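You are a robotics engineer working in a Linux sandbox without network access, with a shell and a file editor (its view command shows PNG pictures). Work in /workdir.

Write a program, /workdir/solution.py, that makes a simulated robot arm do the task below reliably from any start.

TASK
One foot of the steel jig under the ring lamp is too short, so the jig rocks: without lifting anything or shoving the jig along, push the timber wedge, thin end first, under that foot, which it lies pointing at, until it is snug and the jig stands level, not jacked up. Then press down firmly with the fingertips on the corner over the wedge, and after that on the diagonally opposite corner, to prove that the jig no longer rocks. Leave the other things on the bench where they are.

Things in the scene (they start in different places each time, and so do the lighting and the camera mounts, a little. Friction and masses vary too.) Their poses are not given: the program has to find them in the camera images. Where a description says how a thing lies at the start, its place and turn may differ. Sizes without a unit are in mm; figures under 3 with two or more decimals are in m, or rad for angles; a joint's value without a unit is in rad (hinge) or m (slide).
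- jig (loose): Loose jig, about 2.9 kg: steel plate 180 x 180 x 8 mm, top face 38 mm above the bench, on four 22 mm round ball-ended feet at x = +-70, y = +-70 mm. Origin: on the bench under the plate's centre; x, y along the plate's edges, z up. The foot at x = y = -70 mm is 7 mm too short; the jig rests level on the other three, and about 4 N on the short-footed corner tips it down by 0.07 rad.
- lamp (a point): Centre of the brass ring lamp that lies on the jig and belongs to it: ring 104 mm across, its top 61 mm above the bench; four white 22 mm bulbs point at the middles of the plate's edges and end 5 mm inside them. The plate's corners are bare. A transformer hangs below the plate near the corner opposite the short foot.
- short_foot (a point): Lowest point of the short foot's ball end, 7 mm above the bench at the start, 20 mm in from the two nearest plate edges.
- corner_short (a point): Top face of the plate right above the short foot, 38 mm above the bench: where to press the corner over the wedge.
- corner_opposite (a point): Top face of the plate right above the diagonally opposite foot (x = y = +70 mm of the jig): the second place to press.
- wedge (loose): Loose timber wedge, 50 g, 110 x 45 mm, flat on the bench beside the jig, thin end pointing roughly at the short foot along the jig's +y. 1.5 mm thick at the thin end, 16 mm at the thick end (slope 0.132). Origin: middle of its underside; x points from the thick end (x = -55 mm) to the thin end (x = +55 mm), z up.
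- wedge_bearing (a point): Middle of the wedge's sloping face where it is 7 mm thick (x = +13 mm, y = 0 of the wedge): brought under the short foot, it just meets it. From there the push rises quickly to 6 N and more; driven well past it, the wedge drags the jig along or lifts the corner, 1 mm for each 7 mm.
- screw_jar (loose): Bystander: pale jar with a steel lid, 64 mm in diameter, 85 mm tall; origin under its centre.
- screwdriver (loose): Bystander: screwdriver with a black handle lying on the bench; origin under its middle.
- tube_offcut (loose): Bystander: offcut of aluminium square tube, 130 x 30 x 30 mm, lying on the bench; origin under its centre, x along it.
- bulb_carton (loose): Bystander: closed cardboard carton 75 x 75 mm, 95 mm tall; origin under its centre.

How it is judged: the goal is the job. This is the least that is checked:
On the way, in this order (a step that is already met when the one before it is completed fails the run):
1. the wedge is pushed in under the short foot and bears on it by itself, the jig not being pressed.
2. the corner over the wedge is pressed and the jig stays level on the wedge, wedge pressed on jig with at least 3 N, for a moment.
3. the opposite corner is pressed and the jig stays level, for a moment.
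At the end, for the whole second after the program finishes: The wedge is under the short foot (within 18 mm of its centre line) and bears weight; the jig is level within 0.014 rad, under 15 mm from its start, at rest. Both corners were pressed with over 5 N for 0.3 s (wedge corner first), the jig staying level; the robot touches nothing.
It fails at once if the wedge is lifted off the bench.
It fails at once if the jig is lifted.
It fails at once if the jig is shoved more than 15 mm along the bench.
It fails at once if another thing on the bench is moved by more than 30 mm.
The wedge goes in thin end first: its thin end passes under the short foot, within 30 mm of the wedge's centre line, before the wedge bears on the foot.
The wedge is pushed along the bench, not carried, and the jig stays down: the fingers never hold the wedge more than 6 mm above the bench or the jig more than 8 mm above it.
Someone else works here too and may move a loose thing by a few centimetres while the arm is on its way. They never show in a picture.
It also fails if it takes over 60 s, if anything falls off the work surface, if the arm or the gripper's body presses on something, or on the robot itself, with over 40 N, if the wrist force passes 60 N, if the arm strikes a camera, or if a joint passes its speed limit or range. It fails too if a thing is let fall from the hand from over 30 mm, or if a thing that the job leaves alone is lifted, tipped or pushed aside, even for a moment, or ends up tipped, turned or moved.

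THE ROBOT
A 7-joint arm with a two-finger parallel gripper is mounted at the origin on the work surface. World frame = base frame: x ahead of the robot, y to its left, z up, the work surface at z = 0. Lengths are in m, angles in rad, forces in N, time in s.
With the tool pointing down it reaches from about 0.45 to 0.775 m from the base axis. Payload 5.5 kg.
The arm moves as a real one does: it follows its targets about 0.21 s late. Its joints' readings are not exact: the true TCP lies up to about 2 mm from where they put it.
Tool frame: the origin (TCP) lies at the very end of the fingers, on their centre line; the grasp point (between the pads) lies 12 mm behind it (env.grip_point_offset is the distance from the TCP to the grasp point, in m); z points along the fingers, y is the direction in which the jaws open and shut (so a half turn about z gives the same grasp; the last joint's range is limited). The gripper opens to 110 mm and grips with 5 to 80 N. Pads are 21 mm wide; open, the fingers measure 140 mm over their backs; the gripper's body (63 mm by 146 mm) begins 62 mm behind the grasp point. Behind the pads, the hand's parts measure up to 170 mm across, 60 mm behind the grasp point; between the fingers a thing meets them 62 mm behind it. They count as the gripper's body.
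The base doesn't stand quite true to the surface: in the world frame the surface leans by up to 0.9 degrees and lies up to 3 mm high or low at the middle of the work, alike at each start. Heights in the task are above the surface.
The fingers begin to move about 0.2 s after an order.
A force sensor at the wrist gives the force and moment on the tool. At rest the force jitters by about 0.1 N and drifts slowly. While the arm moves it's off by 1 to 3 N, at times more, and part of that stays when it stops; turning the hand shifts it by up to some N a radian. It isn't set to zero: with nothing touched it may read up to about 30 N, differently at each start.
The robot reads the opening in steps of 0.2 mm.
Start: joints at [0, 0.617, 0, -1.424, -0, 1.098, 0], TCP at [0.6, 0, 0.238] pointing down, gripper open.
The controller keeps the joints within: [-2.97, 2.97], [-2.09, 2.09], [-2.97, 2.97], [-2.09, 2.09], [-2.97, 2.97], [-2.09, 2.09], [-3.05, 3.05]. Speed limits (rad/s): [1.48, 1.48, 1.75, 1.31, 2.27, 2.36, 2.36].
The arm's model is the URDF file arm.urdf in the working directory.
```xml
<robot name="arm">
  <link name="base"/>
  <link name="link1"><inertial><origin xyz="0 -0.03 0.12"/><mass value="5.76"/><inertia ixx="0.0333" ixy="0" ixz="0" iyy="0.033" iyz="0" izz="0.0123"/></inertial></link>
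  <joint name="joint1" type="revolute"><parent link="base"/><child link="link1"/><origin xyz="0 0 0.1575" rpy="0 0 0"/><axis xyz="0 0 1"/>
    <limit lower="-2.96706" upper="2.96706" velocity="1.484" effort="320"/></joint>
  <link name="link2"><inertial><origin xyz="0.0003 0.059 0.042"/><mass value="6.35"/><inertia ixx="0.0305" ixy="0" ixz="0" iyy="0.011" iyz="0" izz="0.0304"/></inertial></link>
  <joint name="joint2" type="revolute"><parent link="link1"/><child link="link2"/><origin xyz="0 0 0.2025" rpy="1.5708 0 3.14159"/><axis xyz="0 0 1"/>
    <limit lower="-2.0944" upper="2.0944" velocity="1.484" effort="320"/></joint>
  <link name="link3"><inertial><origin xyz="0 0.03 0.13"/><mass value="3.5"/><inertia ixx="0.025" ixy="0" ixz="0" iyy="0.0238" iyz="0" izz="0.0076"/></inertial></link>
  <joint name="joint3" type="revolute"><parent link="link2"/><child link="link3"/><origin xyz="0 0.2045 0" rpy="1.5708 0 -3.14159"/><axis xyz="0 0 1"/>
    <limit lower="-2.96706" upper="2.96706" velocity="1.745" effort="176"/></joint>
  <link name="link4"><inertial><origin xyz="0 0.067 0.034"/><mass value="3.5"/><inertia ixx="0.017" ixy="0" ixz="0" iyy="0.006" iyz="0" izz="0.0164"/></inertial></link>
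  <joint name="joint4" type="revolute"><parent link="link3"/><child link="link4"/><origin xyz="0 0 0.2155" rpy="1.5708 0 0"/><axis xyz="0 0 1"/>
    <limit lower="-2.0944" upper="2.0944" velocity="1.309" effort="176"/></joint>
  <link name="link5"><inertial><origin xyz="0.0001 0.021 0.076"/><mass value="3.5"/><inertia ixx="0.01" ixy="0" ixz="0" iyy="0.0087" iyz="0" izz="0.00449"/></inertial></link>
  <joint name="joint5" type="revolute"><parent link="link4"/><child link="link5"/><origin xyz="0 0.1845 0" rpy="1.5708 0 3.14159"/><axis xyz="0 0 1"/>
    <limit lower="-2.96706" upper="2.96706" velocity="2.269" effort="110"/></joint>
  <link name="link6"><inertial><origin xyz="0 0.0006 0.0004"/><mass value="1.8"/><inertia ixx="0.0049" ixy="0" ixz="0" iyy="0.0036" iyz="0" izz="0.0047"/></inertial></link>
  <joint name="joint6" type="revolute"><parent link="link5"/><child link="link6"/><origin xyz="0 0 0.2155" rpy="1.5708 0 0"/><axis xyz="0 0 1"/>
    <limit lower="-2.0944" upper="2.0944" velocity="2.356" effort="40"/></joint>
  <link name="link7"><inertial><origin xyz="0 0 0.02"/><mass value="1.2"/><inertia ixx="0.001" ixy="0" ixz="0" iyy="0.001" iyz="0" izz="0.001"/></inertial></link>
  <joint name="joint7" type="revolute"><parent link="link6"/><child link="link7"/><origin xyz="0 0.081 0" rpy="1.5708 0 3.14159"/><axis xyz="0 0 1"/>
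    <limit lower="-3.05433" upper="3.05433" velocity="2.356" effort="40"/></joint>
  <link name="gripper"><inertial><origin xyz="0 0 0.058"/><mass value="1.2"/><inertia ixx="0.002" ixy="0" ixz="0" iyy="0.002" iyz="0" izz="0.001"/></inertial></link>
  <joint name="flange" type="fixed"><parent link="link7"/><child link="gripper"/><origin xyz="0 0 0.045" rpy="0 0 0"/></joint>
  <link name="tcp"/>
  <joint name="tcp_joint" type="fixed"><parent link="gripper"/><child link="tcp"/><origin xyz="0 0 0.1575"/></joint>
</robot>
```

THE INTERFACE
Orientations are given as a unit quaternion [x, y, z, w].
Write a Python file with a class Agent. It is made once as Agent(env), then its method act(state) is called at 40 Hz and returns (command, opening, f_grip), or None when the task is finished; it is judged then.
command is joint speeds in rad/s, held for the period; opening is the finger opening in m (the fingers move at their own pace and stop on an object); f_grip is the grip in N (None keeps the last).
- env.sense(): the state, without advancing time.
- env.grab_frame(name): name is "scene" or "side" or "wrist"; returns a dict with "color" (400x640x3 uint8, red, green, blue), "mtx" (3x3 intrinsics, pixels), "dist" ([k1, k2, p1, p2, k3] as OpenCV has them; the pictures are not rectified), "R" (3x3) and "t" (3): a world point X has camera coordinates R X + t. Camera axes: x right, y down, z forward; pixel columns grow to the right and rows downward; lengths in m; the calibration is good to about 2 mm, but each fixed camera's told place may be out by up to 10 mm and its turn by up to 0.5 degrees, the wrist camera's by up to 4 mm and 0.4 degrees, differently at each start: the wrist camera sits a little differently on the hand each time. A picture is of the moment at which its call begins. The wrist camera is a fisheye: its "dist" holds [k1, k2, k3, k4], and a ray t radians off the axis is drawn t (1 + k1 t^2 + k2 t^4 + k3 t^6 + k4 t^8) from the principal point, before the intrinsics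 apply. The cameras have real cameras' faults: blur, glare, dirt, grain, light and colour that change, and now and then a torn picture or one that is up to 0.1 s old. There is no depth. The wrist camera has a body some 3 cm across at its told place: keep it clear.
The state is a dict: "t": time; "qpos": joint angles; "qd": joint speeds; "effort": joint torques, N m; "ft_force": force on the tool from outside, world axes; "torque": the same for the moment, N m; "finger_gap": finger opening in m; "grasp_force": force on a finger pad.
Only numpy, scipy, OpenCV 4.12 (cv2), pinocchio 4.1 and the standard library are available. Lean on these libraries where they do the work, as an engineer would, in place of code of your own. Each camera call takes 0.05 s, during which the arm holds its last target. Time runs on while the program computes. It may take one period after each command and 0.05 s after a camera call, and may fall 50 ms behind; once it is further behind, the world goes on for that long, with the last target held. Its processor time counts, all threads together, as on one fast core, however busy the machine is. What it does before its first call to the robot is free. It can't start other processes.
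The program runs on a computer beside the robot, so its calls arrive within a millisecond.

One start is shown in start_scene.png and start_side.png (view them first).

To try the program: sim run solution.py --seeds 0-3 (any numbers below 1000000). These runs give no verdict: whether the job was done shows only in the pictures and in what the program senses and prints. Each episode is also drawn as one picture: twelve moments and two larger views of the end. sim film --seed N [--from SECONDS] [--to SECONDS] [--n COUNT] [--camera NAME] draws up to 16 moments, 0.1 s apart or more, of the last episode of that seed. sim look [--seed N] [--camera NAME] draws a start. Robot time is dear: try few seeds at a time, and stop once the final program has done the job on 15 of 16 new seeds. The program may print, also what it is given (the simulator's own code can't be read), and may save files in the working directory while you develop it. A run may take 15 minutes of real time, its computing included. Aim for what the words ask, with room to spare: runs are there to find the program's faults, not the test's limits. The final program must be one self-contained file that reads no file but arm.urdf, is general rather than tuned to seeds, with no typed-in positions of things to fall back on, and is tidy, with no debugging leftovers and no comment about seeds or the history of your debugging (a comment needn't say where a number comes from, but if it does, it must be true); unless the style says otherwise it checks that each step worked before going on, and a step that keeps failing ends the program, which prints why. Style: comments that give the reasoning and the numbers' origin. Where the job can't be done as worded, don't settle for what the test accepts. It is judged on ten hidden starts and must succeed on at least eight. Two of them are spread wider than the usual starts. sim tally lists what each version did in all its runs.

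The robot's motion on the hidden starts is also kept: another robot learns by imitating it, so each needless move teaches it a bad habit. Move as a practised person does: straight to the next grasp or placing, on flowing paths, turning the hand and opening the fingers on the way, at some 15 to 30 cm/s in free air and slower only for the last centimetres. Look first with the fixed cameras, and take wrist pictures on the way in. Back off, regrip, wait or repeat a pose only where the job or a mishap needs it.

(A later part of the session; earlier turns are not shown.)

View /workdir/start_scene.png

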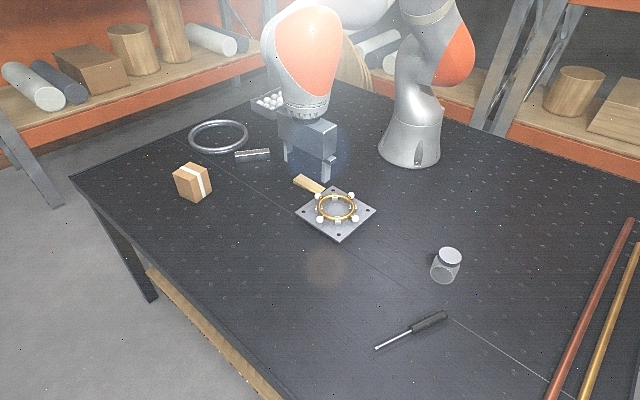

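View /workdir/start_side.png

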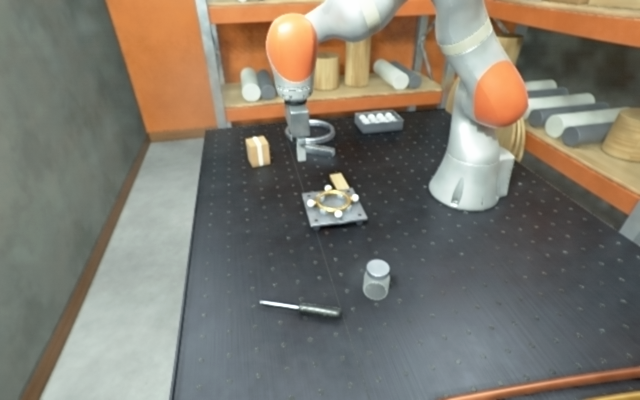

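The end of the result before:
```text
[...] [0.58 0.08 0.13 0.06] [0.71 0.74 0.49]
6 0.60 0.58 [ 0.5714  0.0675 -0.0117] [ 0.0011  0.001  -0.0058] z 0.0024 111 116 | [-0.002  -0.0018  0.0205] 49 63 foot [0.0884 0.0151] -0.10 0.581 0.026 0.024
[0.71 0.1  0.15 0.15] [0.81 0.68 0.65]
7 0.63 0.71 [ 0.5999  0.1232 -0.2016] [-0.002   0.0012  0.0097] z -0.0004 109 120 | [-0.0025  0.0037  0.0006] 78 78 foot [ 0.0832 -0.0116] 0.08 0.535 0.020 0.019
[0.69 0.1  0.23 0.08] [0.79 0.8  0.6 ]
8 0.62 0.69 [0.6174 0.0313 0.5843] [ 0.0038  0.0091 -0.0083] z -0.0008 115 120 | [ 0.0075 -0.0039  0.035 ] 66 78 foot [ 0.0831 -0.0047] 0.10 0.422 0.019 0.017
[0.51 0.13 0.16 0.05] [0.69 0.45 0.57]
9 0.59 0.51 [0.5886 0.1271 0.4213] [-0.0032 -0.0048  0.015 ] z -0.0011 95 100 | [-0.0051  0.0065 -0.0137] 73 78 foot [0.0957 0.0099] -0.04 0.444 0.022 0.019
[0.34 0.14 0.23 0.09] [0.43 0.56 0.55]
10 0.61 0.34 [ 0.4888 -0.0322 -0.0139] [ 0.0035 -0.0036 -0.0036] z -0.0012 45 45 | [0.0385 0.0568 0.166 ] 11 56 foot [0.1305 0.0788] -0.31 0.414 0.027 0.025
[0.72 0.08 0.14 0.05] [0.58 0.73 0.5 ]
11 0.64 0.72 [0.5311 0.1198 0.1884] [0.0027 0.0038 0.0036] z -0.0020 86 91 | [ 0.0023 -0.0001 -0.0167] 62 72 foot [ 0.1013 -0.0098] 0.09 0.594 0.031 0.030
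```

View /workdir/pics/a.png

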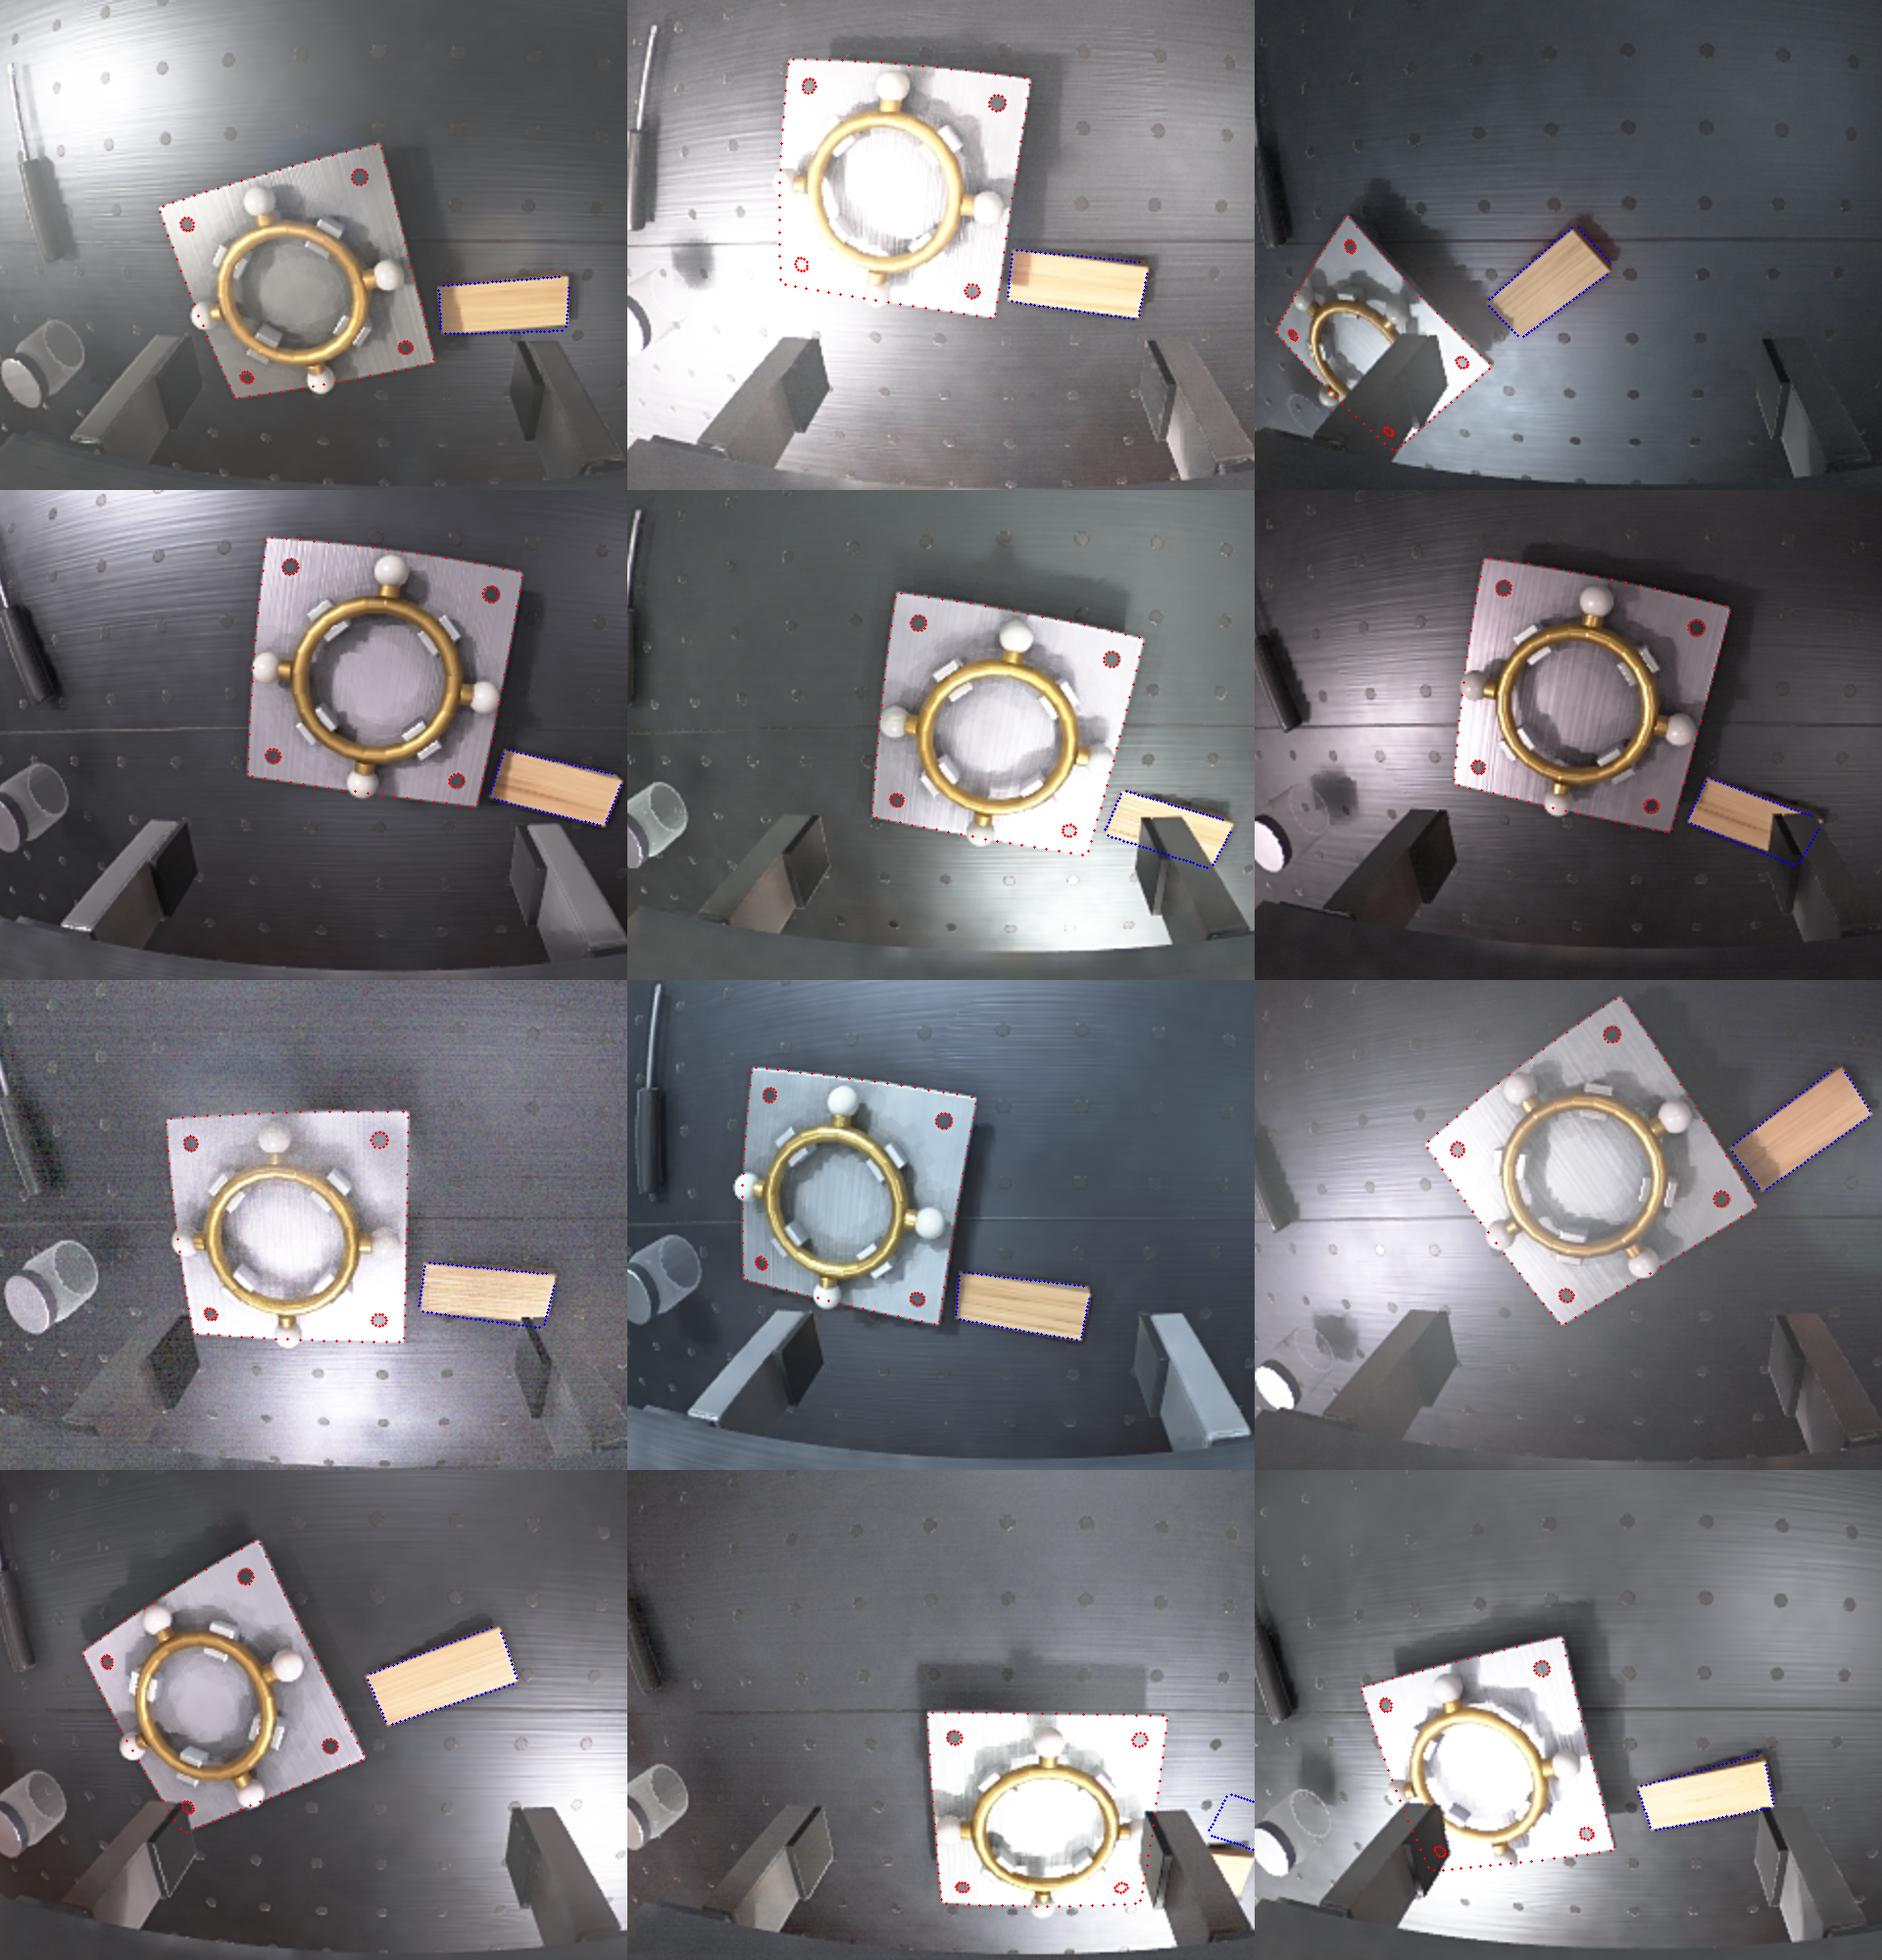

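```bash
cd /workdir; sed -i '/print(np.round/d' dev/vis.py; cat > dev/ctl.py <<'E'


# ---- Motion: the hand's place is (x, y, z, yaw), with yaw pointing from the fingers to the wrist camera ----
PERIOD = 0.025
LAG = 0.21
FINGER_HALF = 0.0105
PUSH_GAP = 0.026
PUSH_HEIGHT = 0.007
STANDOFF = 0.018


class Failed(Exception):
    pass


class Arm:
    """Kinematics, and the joint target that the speed commands add up to."""
    FREE = [0, 1, 3, 4, 5, 6]

    def __init__(self):
        self.model = pin.buildModelFromUrdf("arm.urdf")
        self.data = self.model.createData()
        self.tcp = self.model.getFrameId("tcp")
        self.target = None

    def forward(self, q):
        pin.framesForwardKinematics(self.model, self.data, q)
        return self.data.oMf[self.tcp].copy()

    def place(self, q):
        frame = self.forward(q)
        return np.r_[frame.translation, np.arctan2(-frame.rotation[1, 0], -frame.rotation[0, 0])]

    def speeds_to(self, place):
        radius = np.hypot(*place[:2])
        lean = np.arcsin((np.clip(radius, 0.425, 0.780) - radius) / 0.2835)
        axes = (pin.exp3(lean * np.array([-place[1], place[0], 0]) / radius)
                @ pin.rpy.rpyToMatrix(0, np.pi, place[3]))
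        q = self.target.copy()
        for _ in range(3):
            frame = self.forward(q)
            error = np.r_[place[:3] - frame.translation, pin.log3(axes @ frame.rotation.T)]
            jac = pin.computeFrameJacobian(self.model, self.data, q, self.tcp, pin.LOCAL_WORLD_ALIGNED)[:, self.FREE]
            q[self.FREE] += np.linalg.solve(jac.T @ jac + 1e-5 * np.eye(6), jac.T @ error)
        q = np.clip(q, self.model.lowerPositionLimit + 0.02, self.model.upperPositionLimit - 0.02)
        speeds = (q - self.target) / PERIOD
        speeds /= max(1.0, np.max(np.abs(speeds) / (0.9 * self.model.velocityLimit)))
        self.target = self.target + speeds * PERIOD
        return speeds


class Path:
    """Overlapping minimum-jerk strokes; their sum flows, and a correction is just one more stroke."""

    def __init__(self, place):
        self.base, self.strokes = np.array(place), []

    def add(self, start, duration, shift):
        self.strokes.append((start, duration, np.array(shift, float)))

    def at(self, t):
        place = self.base.copy()
        for start, duration, shift in self.strokes:
            s = min(max((t - start) / duration, 0.0), 1.0)
            place += shift * s ** 3 * (10 - 15 * s + 6 * s * s)
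        return place

    def end(self):
        return self.at(np.inf)

    def end_time(self):
        return max((start + duration for start, duration, _ in self.strokes), default=0.0)


def flat(place):
    return place[[0, 1, 3]]


class Agent:
    def __init__(self, env):
        self.env, self.arm = env, Arm()
        self.opening = PUSH_GAP
        self.forces = []
        self.job = self.run()

    def act(self, state):
        self.observe(state)
        try:
            next(self.job)
        except StopIteration:
            return None
        except Failed as why:
            print("Stopped:", why)
            return None
        self.t = self.env.sense()["t"]
        return self.arm.speeds_to(self.path.at(self.t + PERIOD)), self.opening, 20.0

    def observe(self, state):
        self.state, self.t = state, state["t"]
        self.here = self.arm.place(state["qpos"])
        self.forces.append(np.array(state["ft_force"]))

    def picture(self, name):
        hand = self.arm.forward(self.state["qpos"])
        boxes = hand_boxes(hand.translation, hand.rotation, self.state["finger_gap"])
        return View(self.env.grab_frame(name), name == "wrist", boxes)

    def wait(self, until):
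        while self.t < until:
            yield

    def look(self, reach):
        view = self.picture("wrist")
        t, here = self.t, self.here
        turns = np.radians(np.arange(-12, 13, 3.0))
        jig = compose(self.jig, best_of(match(view, JIG, self.jig, self.bench, reach, turns), turns))
        jig, bench, n, m = refine(view, JIG, jig, self.bench, free_height=True)
        if n >= 25 and n > 0.6 * m:
            self.jig = jig
            if n > 60:
                self.bench = 0.7 * self.bench + 0.3 * bench
        boxes = jig_boxes(self.jig, self.bench)
        turns = np.radians(np.arange(-24, 25, 4.0))
        wedge = compose(self.wedge, best_of(match(view, WEDGE, self.wedge, self.bench, reach, turns, boxes), turns))
        wedge, _, n2, m2 = refine(view, WEDGE, wedge, self.bench, boxes)
        ok = n2 >= 20 and n2 > 0.6 * m2
        if ok:
            self.wedge = wedge
        print("%.2f" % t, here, "jig", jig, "%.4f" % bench, n, m, "wedge", wedge, n2, m2, to_local(wedge, to_world(self.jig, SHORT_FOOT)))
        return ok, here

    def behind_wedge(self):
        xy = to_world(self.wedge, [-WEDGE_HALF_LEN - FINGER_HALF - STANDOFF, 0])
        return np.r_[xy, self.bench + PUSH_HEIGHT, wrap(self.wedge[2])]

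    def run(self):
        np.set_printoptions(precision=4, suppress=True, linewidth=200)
        self.arm.target = np.array(self.state["qpos"])
        self.path = Path(self.here)
        self.jig, self.wedge, a, b = survey([self.picture(n) for n in ("scene", "side", "wrist")])
        self.bench = 0.0
        yield
        shift = self.behind_wedge() - self.path.end()
        T = max(1.8, 1.875 * abs(shift[3]) / 1.7)
        self.path.add(self.t, T, shift * [1, 1, 0, 1])
        self.path.add(self.t + 0.3, T + 0.7, shift * [0, 0, 1, 0])
        while self.t < self.path.end_time() + 0.2:
            yield from self.wait(self.t + 0.2)
            self.look(0.05)
            shift = self.behind_wedge() - self.path.end()
            if self.t < self.path.end_time() - 0.2 and np.abs(shift * [1, 1, 1, 0.1]).max() > 0.002:
                self.path.add(self.t, 0.6, shift)
        hold = relative(flat(self.here), self.wedge)
        hold[0] = WEDGE_HALF_LEN + FINGER_HALF
        speed, last_look, base = 0.0, self.t, None
        start = self.path.end()
        while True:
            ref = flat(self.path.end())
            wedge = compose(ref, hold)
            fx, fy = to_local(wedge, to_world(self.jig, SHORT_FOOT))
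            left = fx - BEARING_X
            gone = np.hypot(*(ref[:2] - start[:2]))
            speed = min(speed + 0.2 * PERIOD, np.clip(1.5 * (left - 0.008), 0.008, 0.05))
            slip = np.clip(fy / max(left - 0.01, 0.03), -0.25, 0.25) if gone > STANDOFF and left > 0.005 else 0.0
            self.path.base[:2] += rot(ref[2]) @ [1, slip] * speed * PERIOD
            push = -np.array([np.cos(ref[2]), np.sin(ref[2]), 0]) @ np.array(self.forces[-3:]).mean(0)
            if left < 0.008 and base is None:
                base = push
            if (base is not None and push - base > 6) or left < -0.012:
                print("stop", self.t, left, push - base)
                break
            if self.t > last_look + 0.3 and left > 0.01:
                last_look = self.t
                if gone > STANDOFF + 0.01:
                    self.wedge = compose(flat(self.here), hold)
                ok, here = self.look(0.016)
                if ok and gone > STANDOFF + 0.01:
                    hold = relative(flat(here), self.wedge)
                    print("hold", hold)
            yield
        yield from self.wait(self.t + 0.5)
        self.wedge = compose(flat(self.here), hold)
        self.look(0.016)
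        self.path.add(self.t, 0.4, np.r_[rot(ref[2]) @ [-0.008, 0], 0, 0])
        self.path.add(self.t + 0.2, 0.7, [0, 0, 0.055, 0])
        self.opening = 0.0
        yield from self.wait(self.t + 0.5)
        for sign in (1, -1):
            goal = np.r_[to_world(self.jig, sign * SHORT_FOOT), self.bench + PLATE_TOP + 0.008, ref[2]]
            T = 0.8 if sign > 0 else 1.4
            shift = goal - self.path.end()
            self.path.add(self.t, T, shift * [1, 1, 0, 1])
            self.path.add(self.t + T - 0.35, 0.7, shift * [0, 0, 1, 0])
            while self.t < self.path.end_time() + 0.2:
                yield from self.wait(self.t + 0.3)
                self.look(0.016)
            base = np.mean(self.forces[-3:], 0)[2]
            while self.forces[-1][2] - base < 3 and self.here[2] > goal[2] - 0.02:
                self.path.base[2] -= 0.005 * PERIOD
                yield
            print("touch", self.t, self.here)
            yield from self.wait(self.t + 1.0)
            print("press", self.here, self.path.end(), self.forces[-1][2] - base)
            self.path.add(self.t, 0.7, [0, 0, 0.05, 0])
            yield from self.wait(self.t + 0.3)
        yield from self.wait(self.t + 0.7)
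E
cat > dev/rec.py <<'E'


import pickle, time, os
_A = Agent
class _Env:
    def __init__(s, env): s.e = env; s.frames = []
    def sense(s): return s.e.sense()
    def grab_frame(s, n):
        st = s.e.sense(); f = s.e.grab_frame(n); s.frames.append((n, st, f)); return f
class Agent(_A):
    def __init__(s, env):
        super().__init__(_Env(env)); s.log = []
    def act(s, st):
        r = super().act(st)
        s.log.append((st, s.here.copy(), s.arm.place(s.arm.target), None if r is None else r[0]))
        if r is None:
            k = 'r%d' % int(abs([f for n, _, f in s.env.frames if n == 'scene'][0]['t']).sum() * 1e6)
            pickle.dump(dict(log=s.log, frames=s.env.frames), open('/workdir/data/%s.pkl' % k, 'wb')); print('saved', k)
        return r
E
(echo "import pinocchio as pin"; cat dev/vis.py dev/ctl.py dev/rec.py) > dev/try.py; sim run dev/try.py --seeds 0
```

```text
seed 0: ran (22.43 s, 0.11 s of it while the program computed)
  peaks (forces smoothed over 0.04 s; joint_speed as a share of its limit): {'wrist_N': 31.89, 'joint_speed': 0.74}
  printed:
    0.48 [ 0.6    -0.0001  0.2375  0.0012] jig [ 0.6213  0.0825 -0.15  ] 0.0010 90 120 wedge [ 0.534  -0.0585  1.4707] 63 78 [0.0827 0.0006]
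    0.68 [ 0.5987 -0.0024  0.2375  0.0263] jig [ 0.6213  0.0824 -0.1504] 0.0011 90 120 wedge [ 0.534  -0.0585  1.4649] 60 78 [0.0826 0.0012]
    0.88 [ 0.5949 -0.0115  0.2371  0.1189] jig [ 0.6208  0.0822 -0.1473] 0.0010 91 120 wedge [ 0.5336 -0.0584  1.4597] 64 78 [0.082  0.0014]
    1.08 [ 0.588  -0.0287  0.2341  0.2914] jig [ 0.6204  0.0816 -0.146 ] 0.0009 83 120 wedge [ 0.5332 -0.0586  1.4459] 64 74 [0.0815 0.0024]
    1.28 [ 0.576  -0.0527  0.2253  0.5375] jig [ 0.6198  0.0809 -0.1424] 0.0008 78 120 wedge [ 0.5335 -0.0598  1.46  ] 66 78 [0.0816 0.002 ]
    1.48 [ 0.5613 -0.0786  0.2099  0.8027] jig [ 0.6189  0.0805 -0.1414] 0.0008 74 120 wedge [ 0.5338 -0.0605  1.4651] 72 78 [0.0817 0.0027]
    1.68 [ 0.5454 -0.1051  0.1857  1.0687] jig [ 0.6182  0.0798 -0.1348] 0.0023 53 92 wedge [ 0.5341 -0.061   1.4774] 70 78 [0.0822 0.002 ]
    1.88 [ 0.5325 -0.1277  0.1514  1.2984] jig [ 0.6183  0.08   -0.1371] 0.0015 44 66 wedge [ 0.5347 -0.0608  1.4854] 73 78 [0.0812 0.0022]
    2.08 [ 0.5271 -0.1395  0.1166  1.4201] jig [ 0.6199  0.0807 -0.1414] -0.0006 35 44 wedge [ 0.5354 -0.0604  1.4815] 77 78 [0.0818 0.0019]
    2.28 [ 0.5263 -0.1431  0.0835  1.4622] jig [ 0.6212  0.0813 -0.1447] -0.0011 35 40 wedge [ 0.5354 -0.0603  1.4765] 76 78 [0.0826 0.0014]
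    2.51 [ 0.5273 -0.1439  0.0511  1.4797] jig [ 0.6213  0.0814 -0.1469] -0.0007 29 37 wedge [ 0.5354 -0.0603  1.4751] 74 78 [0.0829 0.0016]
    2.73 [ 0.5276 -0.144   0.0274  1.4846] jig [ 0.6209  0.0814 -0.1443] 0.0004 22 28 wedge [ 0.5355 -0.06    1.4757] 75 78 [0.0826 0.0015]
    2.93 [ 0.5276 -0.144   0.0148  1.4853] jig [ 0.6223  0.0813 -0.1298] -0.0009 19 21 wedge [ 0.5355 -0.0599  1.4764] 76 78 [0.0825 0.0015]
    3.13 [ 0.5275 -0.144   0.0093  1.4854] jig [ 0.6234  0.082  -0.1407] -0.0007 19 20 wedge [ 0.5356 -0.0597  1.476 ] 77 78 [0.0823 0.0016]
    3.36 [ 0.5276 -0.144   0.008   1.4854] jig [ 0.6232  0.0822 -0.142 ] -0.0004 18 20 wedge [ 0.5356 -0.0596  1.4769] 77 78 [0.0822 0.0015]
    3.66 [ 0.5277 -0.1428  0.0078  1.4853] jig [ 0.624   0.0826 -0.1412] -0.0008 19 20 wedge [ 0.5356 -0.0598  1.4769] 67 78 [0.0824 0.0015]
    3.98 [ 0.5285 -0.1329  0.0078  1.4853] jig [ 0.6247  0.0836 -0.1528] -0.0009 20 23 wedge [ 0.5356 -0.0605  1.4771] 67 78 [0.0831 0.0015]
    4.31 [ 0.5295 -0.1194  0.0078  1.4853] jig [ 0.6225  0.0829 -0.1517] 0.0008 25 36 wedge [ 0.5354 -0.054   1.4866] 67 72 [ 0.0786 -0.0008]
    hold [ 0.0656 -0.0002  0.0012]
    4.63 [ 0.5306 -0.1057  0.0078  1.4853] jig [ 0.6224  0.0822 -0.1522] 0.0010 48 58 wedge [ 0.5361 -0.0431  1.4885] 57 57 [ 0.0671 -0.0009]
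    hold [ 0.0628 -0.0002  0.0032]
    4.96 [ 0.532  -0.0922  0.0078  1.4854] jig [ 0.6223  0.0822 -0.152 ] 0.0011 52 60 wedge [ 0.5375 -0.0295  1.4921] 48 48 [ 0.0534 -0.0008]
    hold [ 0.0629 -0.0001  0.0067]
    5.28 [ 0.5331 -0.0813  0.0078  1.4854] jig [ 0.6224  0.082  -0.1509] 0.0010 55 62 wedge [ 0.5386 -0.0185  1.4935] 40 40 [ 0.042  -0.0009]
    hold [ 0.063  -0.0001  0.0081]
    5.58 [ 0.5338 -0.0745  0.0078  1.4854] jig [ 0.6223  0.082  -0.1503] 0.0010 57 64 wedge [ 0.5393 -0.0116  1.4926] 36 36 [ 0.035  -0.0006]
    hold [ 0.0631 -0.0001  0.0072]
    5.91 [ 0.5343 -0.0697  0.0078  1.4854] jig [ 0.6223  0.082  -0.1496] 0.0009 58 65 wedge [ 0.5398 -0.0067  1.4915] 32 32 [ 0.0301 -0.0005]
    hold [ 0.0632 -0.0001  0.0061]
    6.21 [ 0.5346 -0.0667  0.0078  1.4854] jig [ 0.6223  0.082  -0.1504] 0.0010 58 65 wedge [ 0.5401 -0.0038  1.4916] 30 30 [ 0.0271 -0.0004]
    hold [ 0.0632 -0.0001  0.0062]
    6.53 [ 0.5348 -0.0644  0.0078  1.4854] jig [ 0.6224  0.0819 -0.1498] 0.0011 55 66 wedge [ 0.5403 -0.0014  1.4928] 28 28 [ 0.0247 -0.0005]
    hold [ 0.0632 -0.      0.0075]
    stop 9.3583 -0.01203862340802077 4.731698230499964
    9.86 [ 0.5368 -0.0409  0.0077  1.4852] jig [ 0.6216  0.0885 -0.2086] 0.0012 66 78 wedge [0.5406 0.0227 1.5202] 20 20 [0.0117 0.0026]
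    10.66 [ 0.5366 -0.0445  0.0422  1.485 ] jig [ 0.6214  0.0887 -0.2109] 0.0029 76 84 wedge [0.5404 0.0232 1.5243] 29 29 [0.0117 0.0027]
    10.98 [ 0.538  -0.0025  0.0611  1.4853] jig [ 0.6211  0.0881 -0.2049] 0.0029 69 112 wedge [0.5406 0.0072 1.5057] 10 13 [0.0265 0.004 ]
    11.28 [0.5386 0.0299 0.0572 1.4858] jig [ 0.6217  0.0881 -0.2095] 0.0015 89 98 wedge [0.5307 0.0296 1.3847] 0 0 [ 0.0059 -0.0069]
    11.61 [0.5386 0.0343 0.0483 1.4854] jig [ 0.6219  0.0881 -0.2089] 0.0009 74 81 wedge [0.5307 0.0296 1.3847] 0 0 [ 0.006  -0.0072]
    11.91 [0.5386 0.0345 0.047  1.4854] jig [ 0.6219  0.0882 -0.209 ] 0.0009 71 80 wedge [0.5342 0.0334 1.4495] 1 1 [ 0.0014 -0.0046]
    touch 13.6083 [0.5386 0.0345 0.0397 1.4854]
    press [0.5387 0.0345 0.0392 1.4854] [0.5386 0.0345 0.0386 1.4854] 30.622964193270047
    15.23 [0.5414 0.0362 0.0724 1.4853] jig [ 0.6219  0.0885 -0.2134] 0.0015 95 102 wedge [0.5349 0.0117 1.6747] 9 9 [ 0.0227 -0.0061]
    15.53 [0.569  0.0537 0.0871 1.4852] jig [ 0.6219  0.089  -0.218 ] 0.0019 77 89 wedge [0.5241 0.0159 1.3847] 0 2 [ 0.0222 -0.0104]
    15.86 [0.6305 0.0927 0.0886 1.4853] jig [ 0.6221  0.0903 -0.2233] 0.0044 48 69 wedge [0.5264 0.0222 1.7265] 1 2 [ 0.0132 -0.0142]
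    16.16 [0.6838 0.1278 0.0882 1.4855] jig [ 0.6216  0.0869 -0.217 ] 0.0019 37 42 wedge [0.5557 0.0064 1.1055] 0 0 [0.0164 0.0279]
    16.46 [0.703  0.1408 0.0723 1.4855] jig [ 0.6226  0.0868 -0.2092] 0.0025 30 30 wedge [0.5557 0.0064 1.1055] 0 0 [0.0164 0.0262]
    16.78 [0.7048 0.142  0.0503 1.4854] jig [ 0.6222  0.0864 -0.2083] 0.0015 19 19 wedge [0.5557 0.0064 1.1055] 0 0 [0.0164 0.0262]
    17.08 [0.7049 0.1421 0.0475 1.4854] jig [ 0.6218  0.0862 -0.212 ] 0.0014 19 19 wedge [0.5557 0.0064 1.1055] 0 0 [0.0164 0.0262]
    touch 19.1333 [0.7049 0.1421 0.0384 1.4854]
    press [0.705  0.1421 0.0381 1.4854] [0.7049 0.1421 0.0373 1.4854] 21.00763373254131
    saved r1928854
seed 0 drawn, picture: /workdir/pics/film_13_0.png
1 run
```

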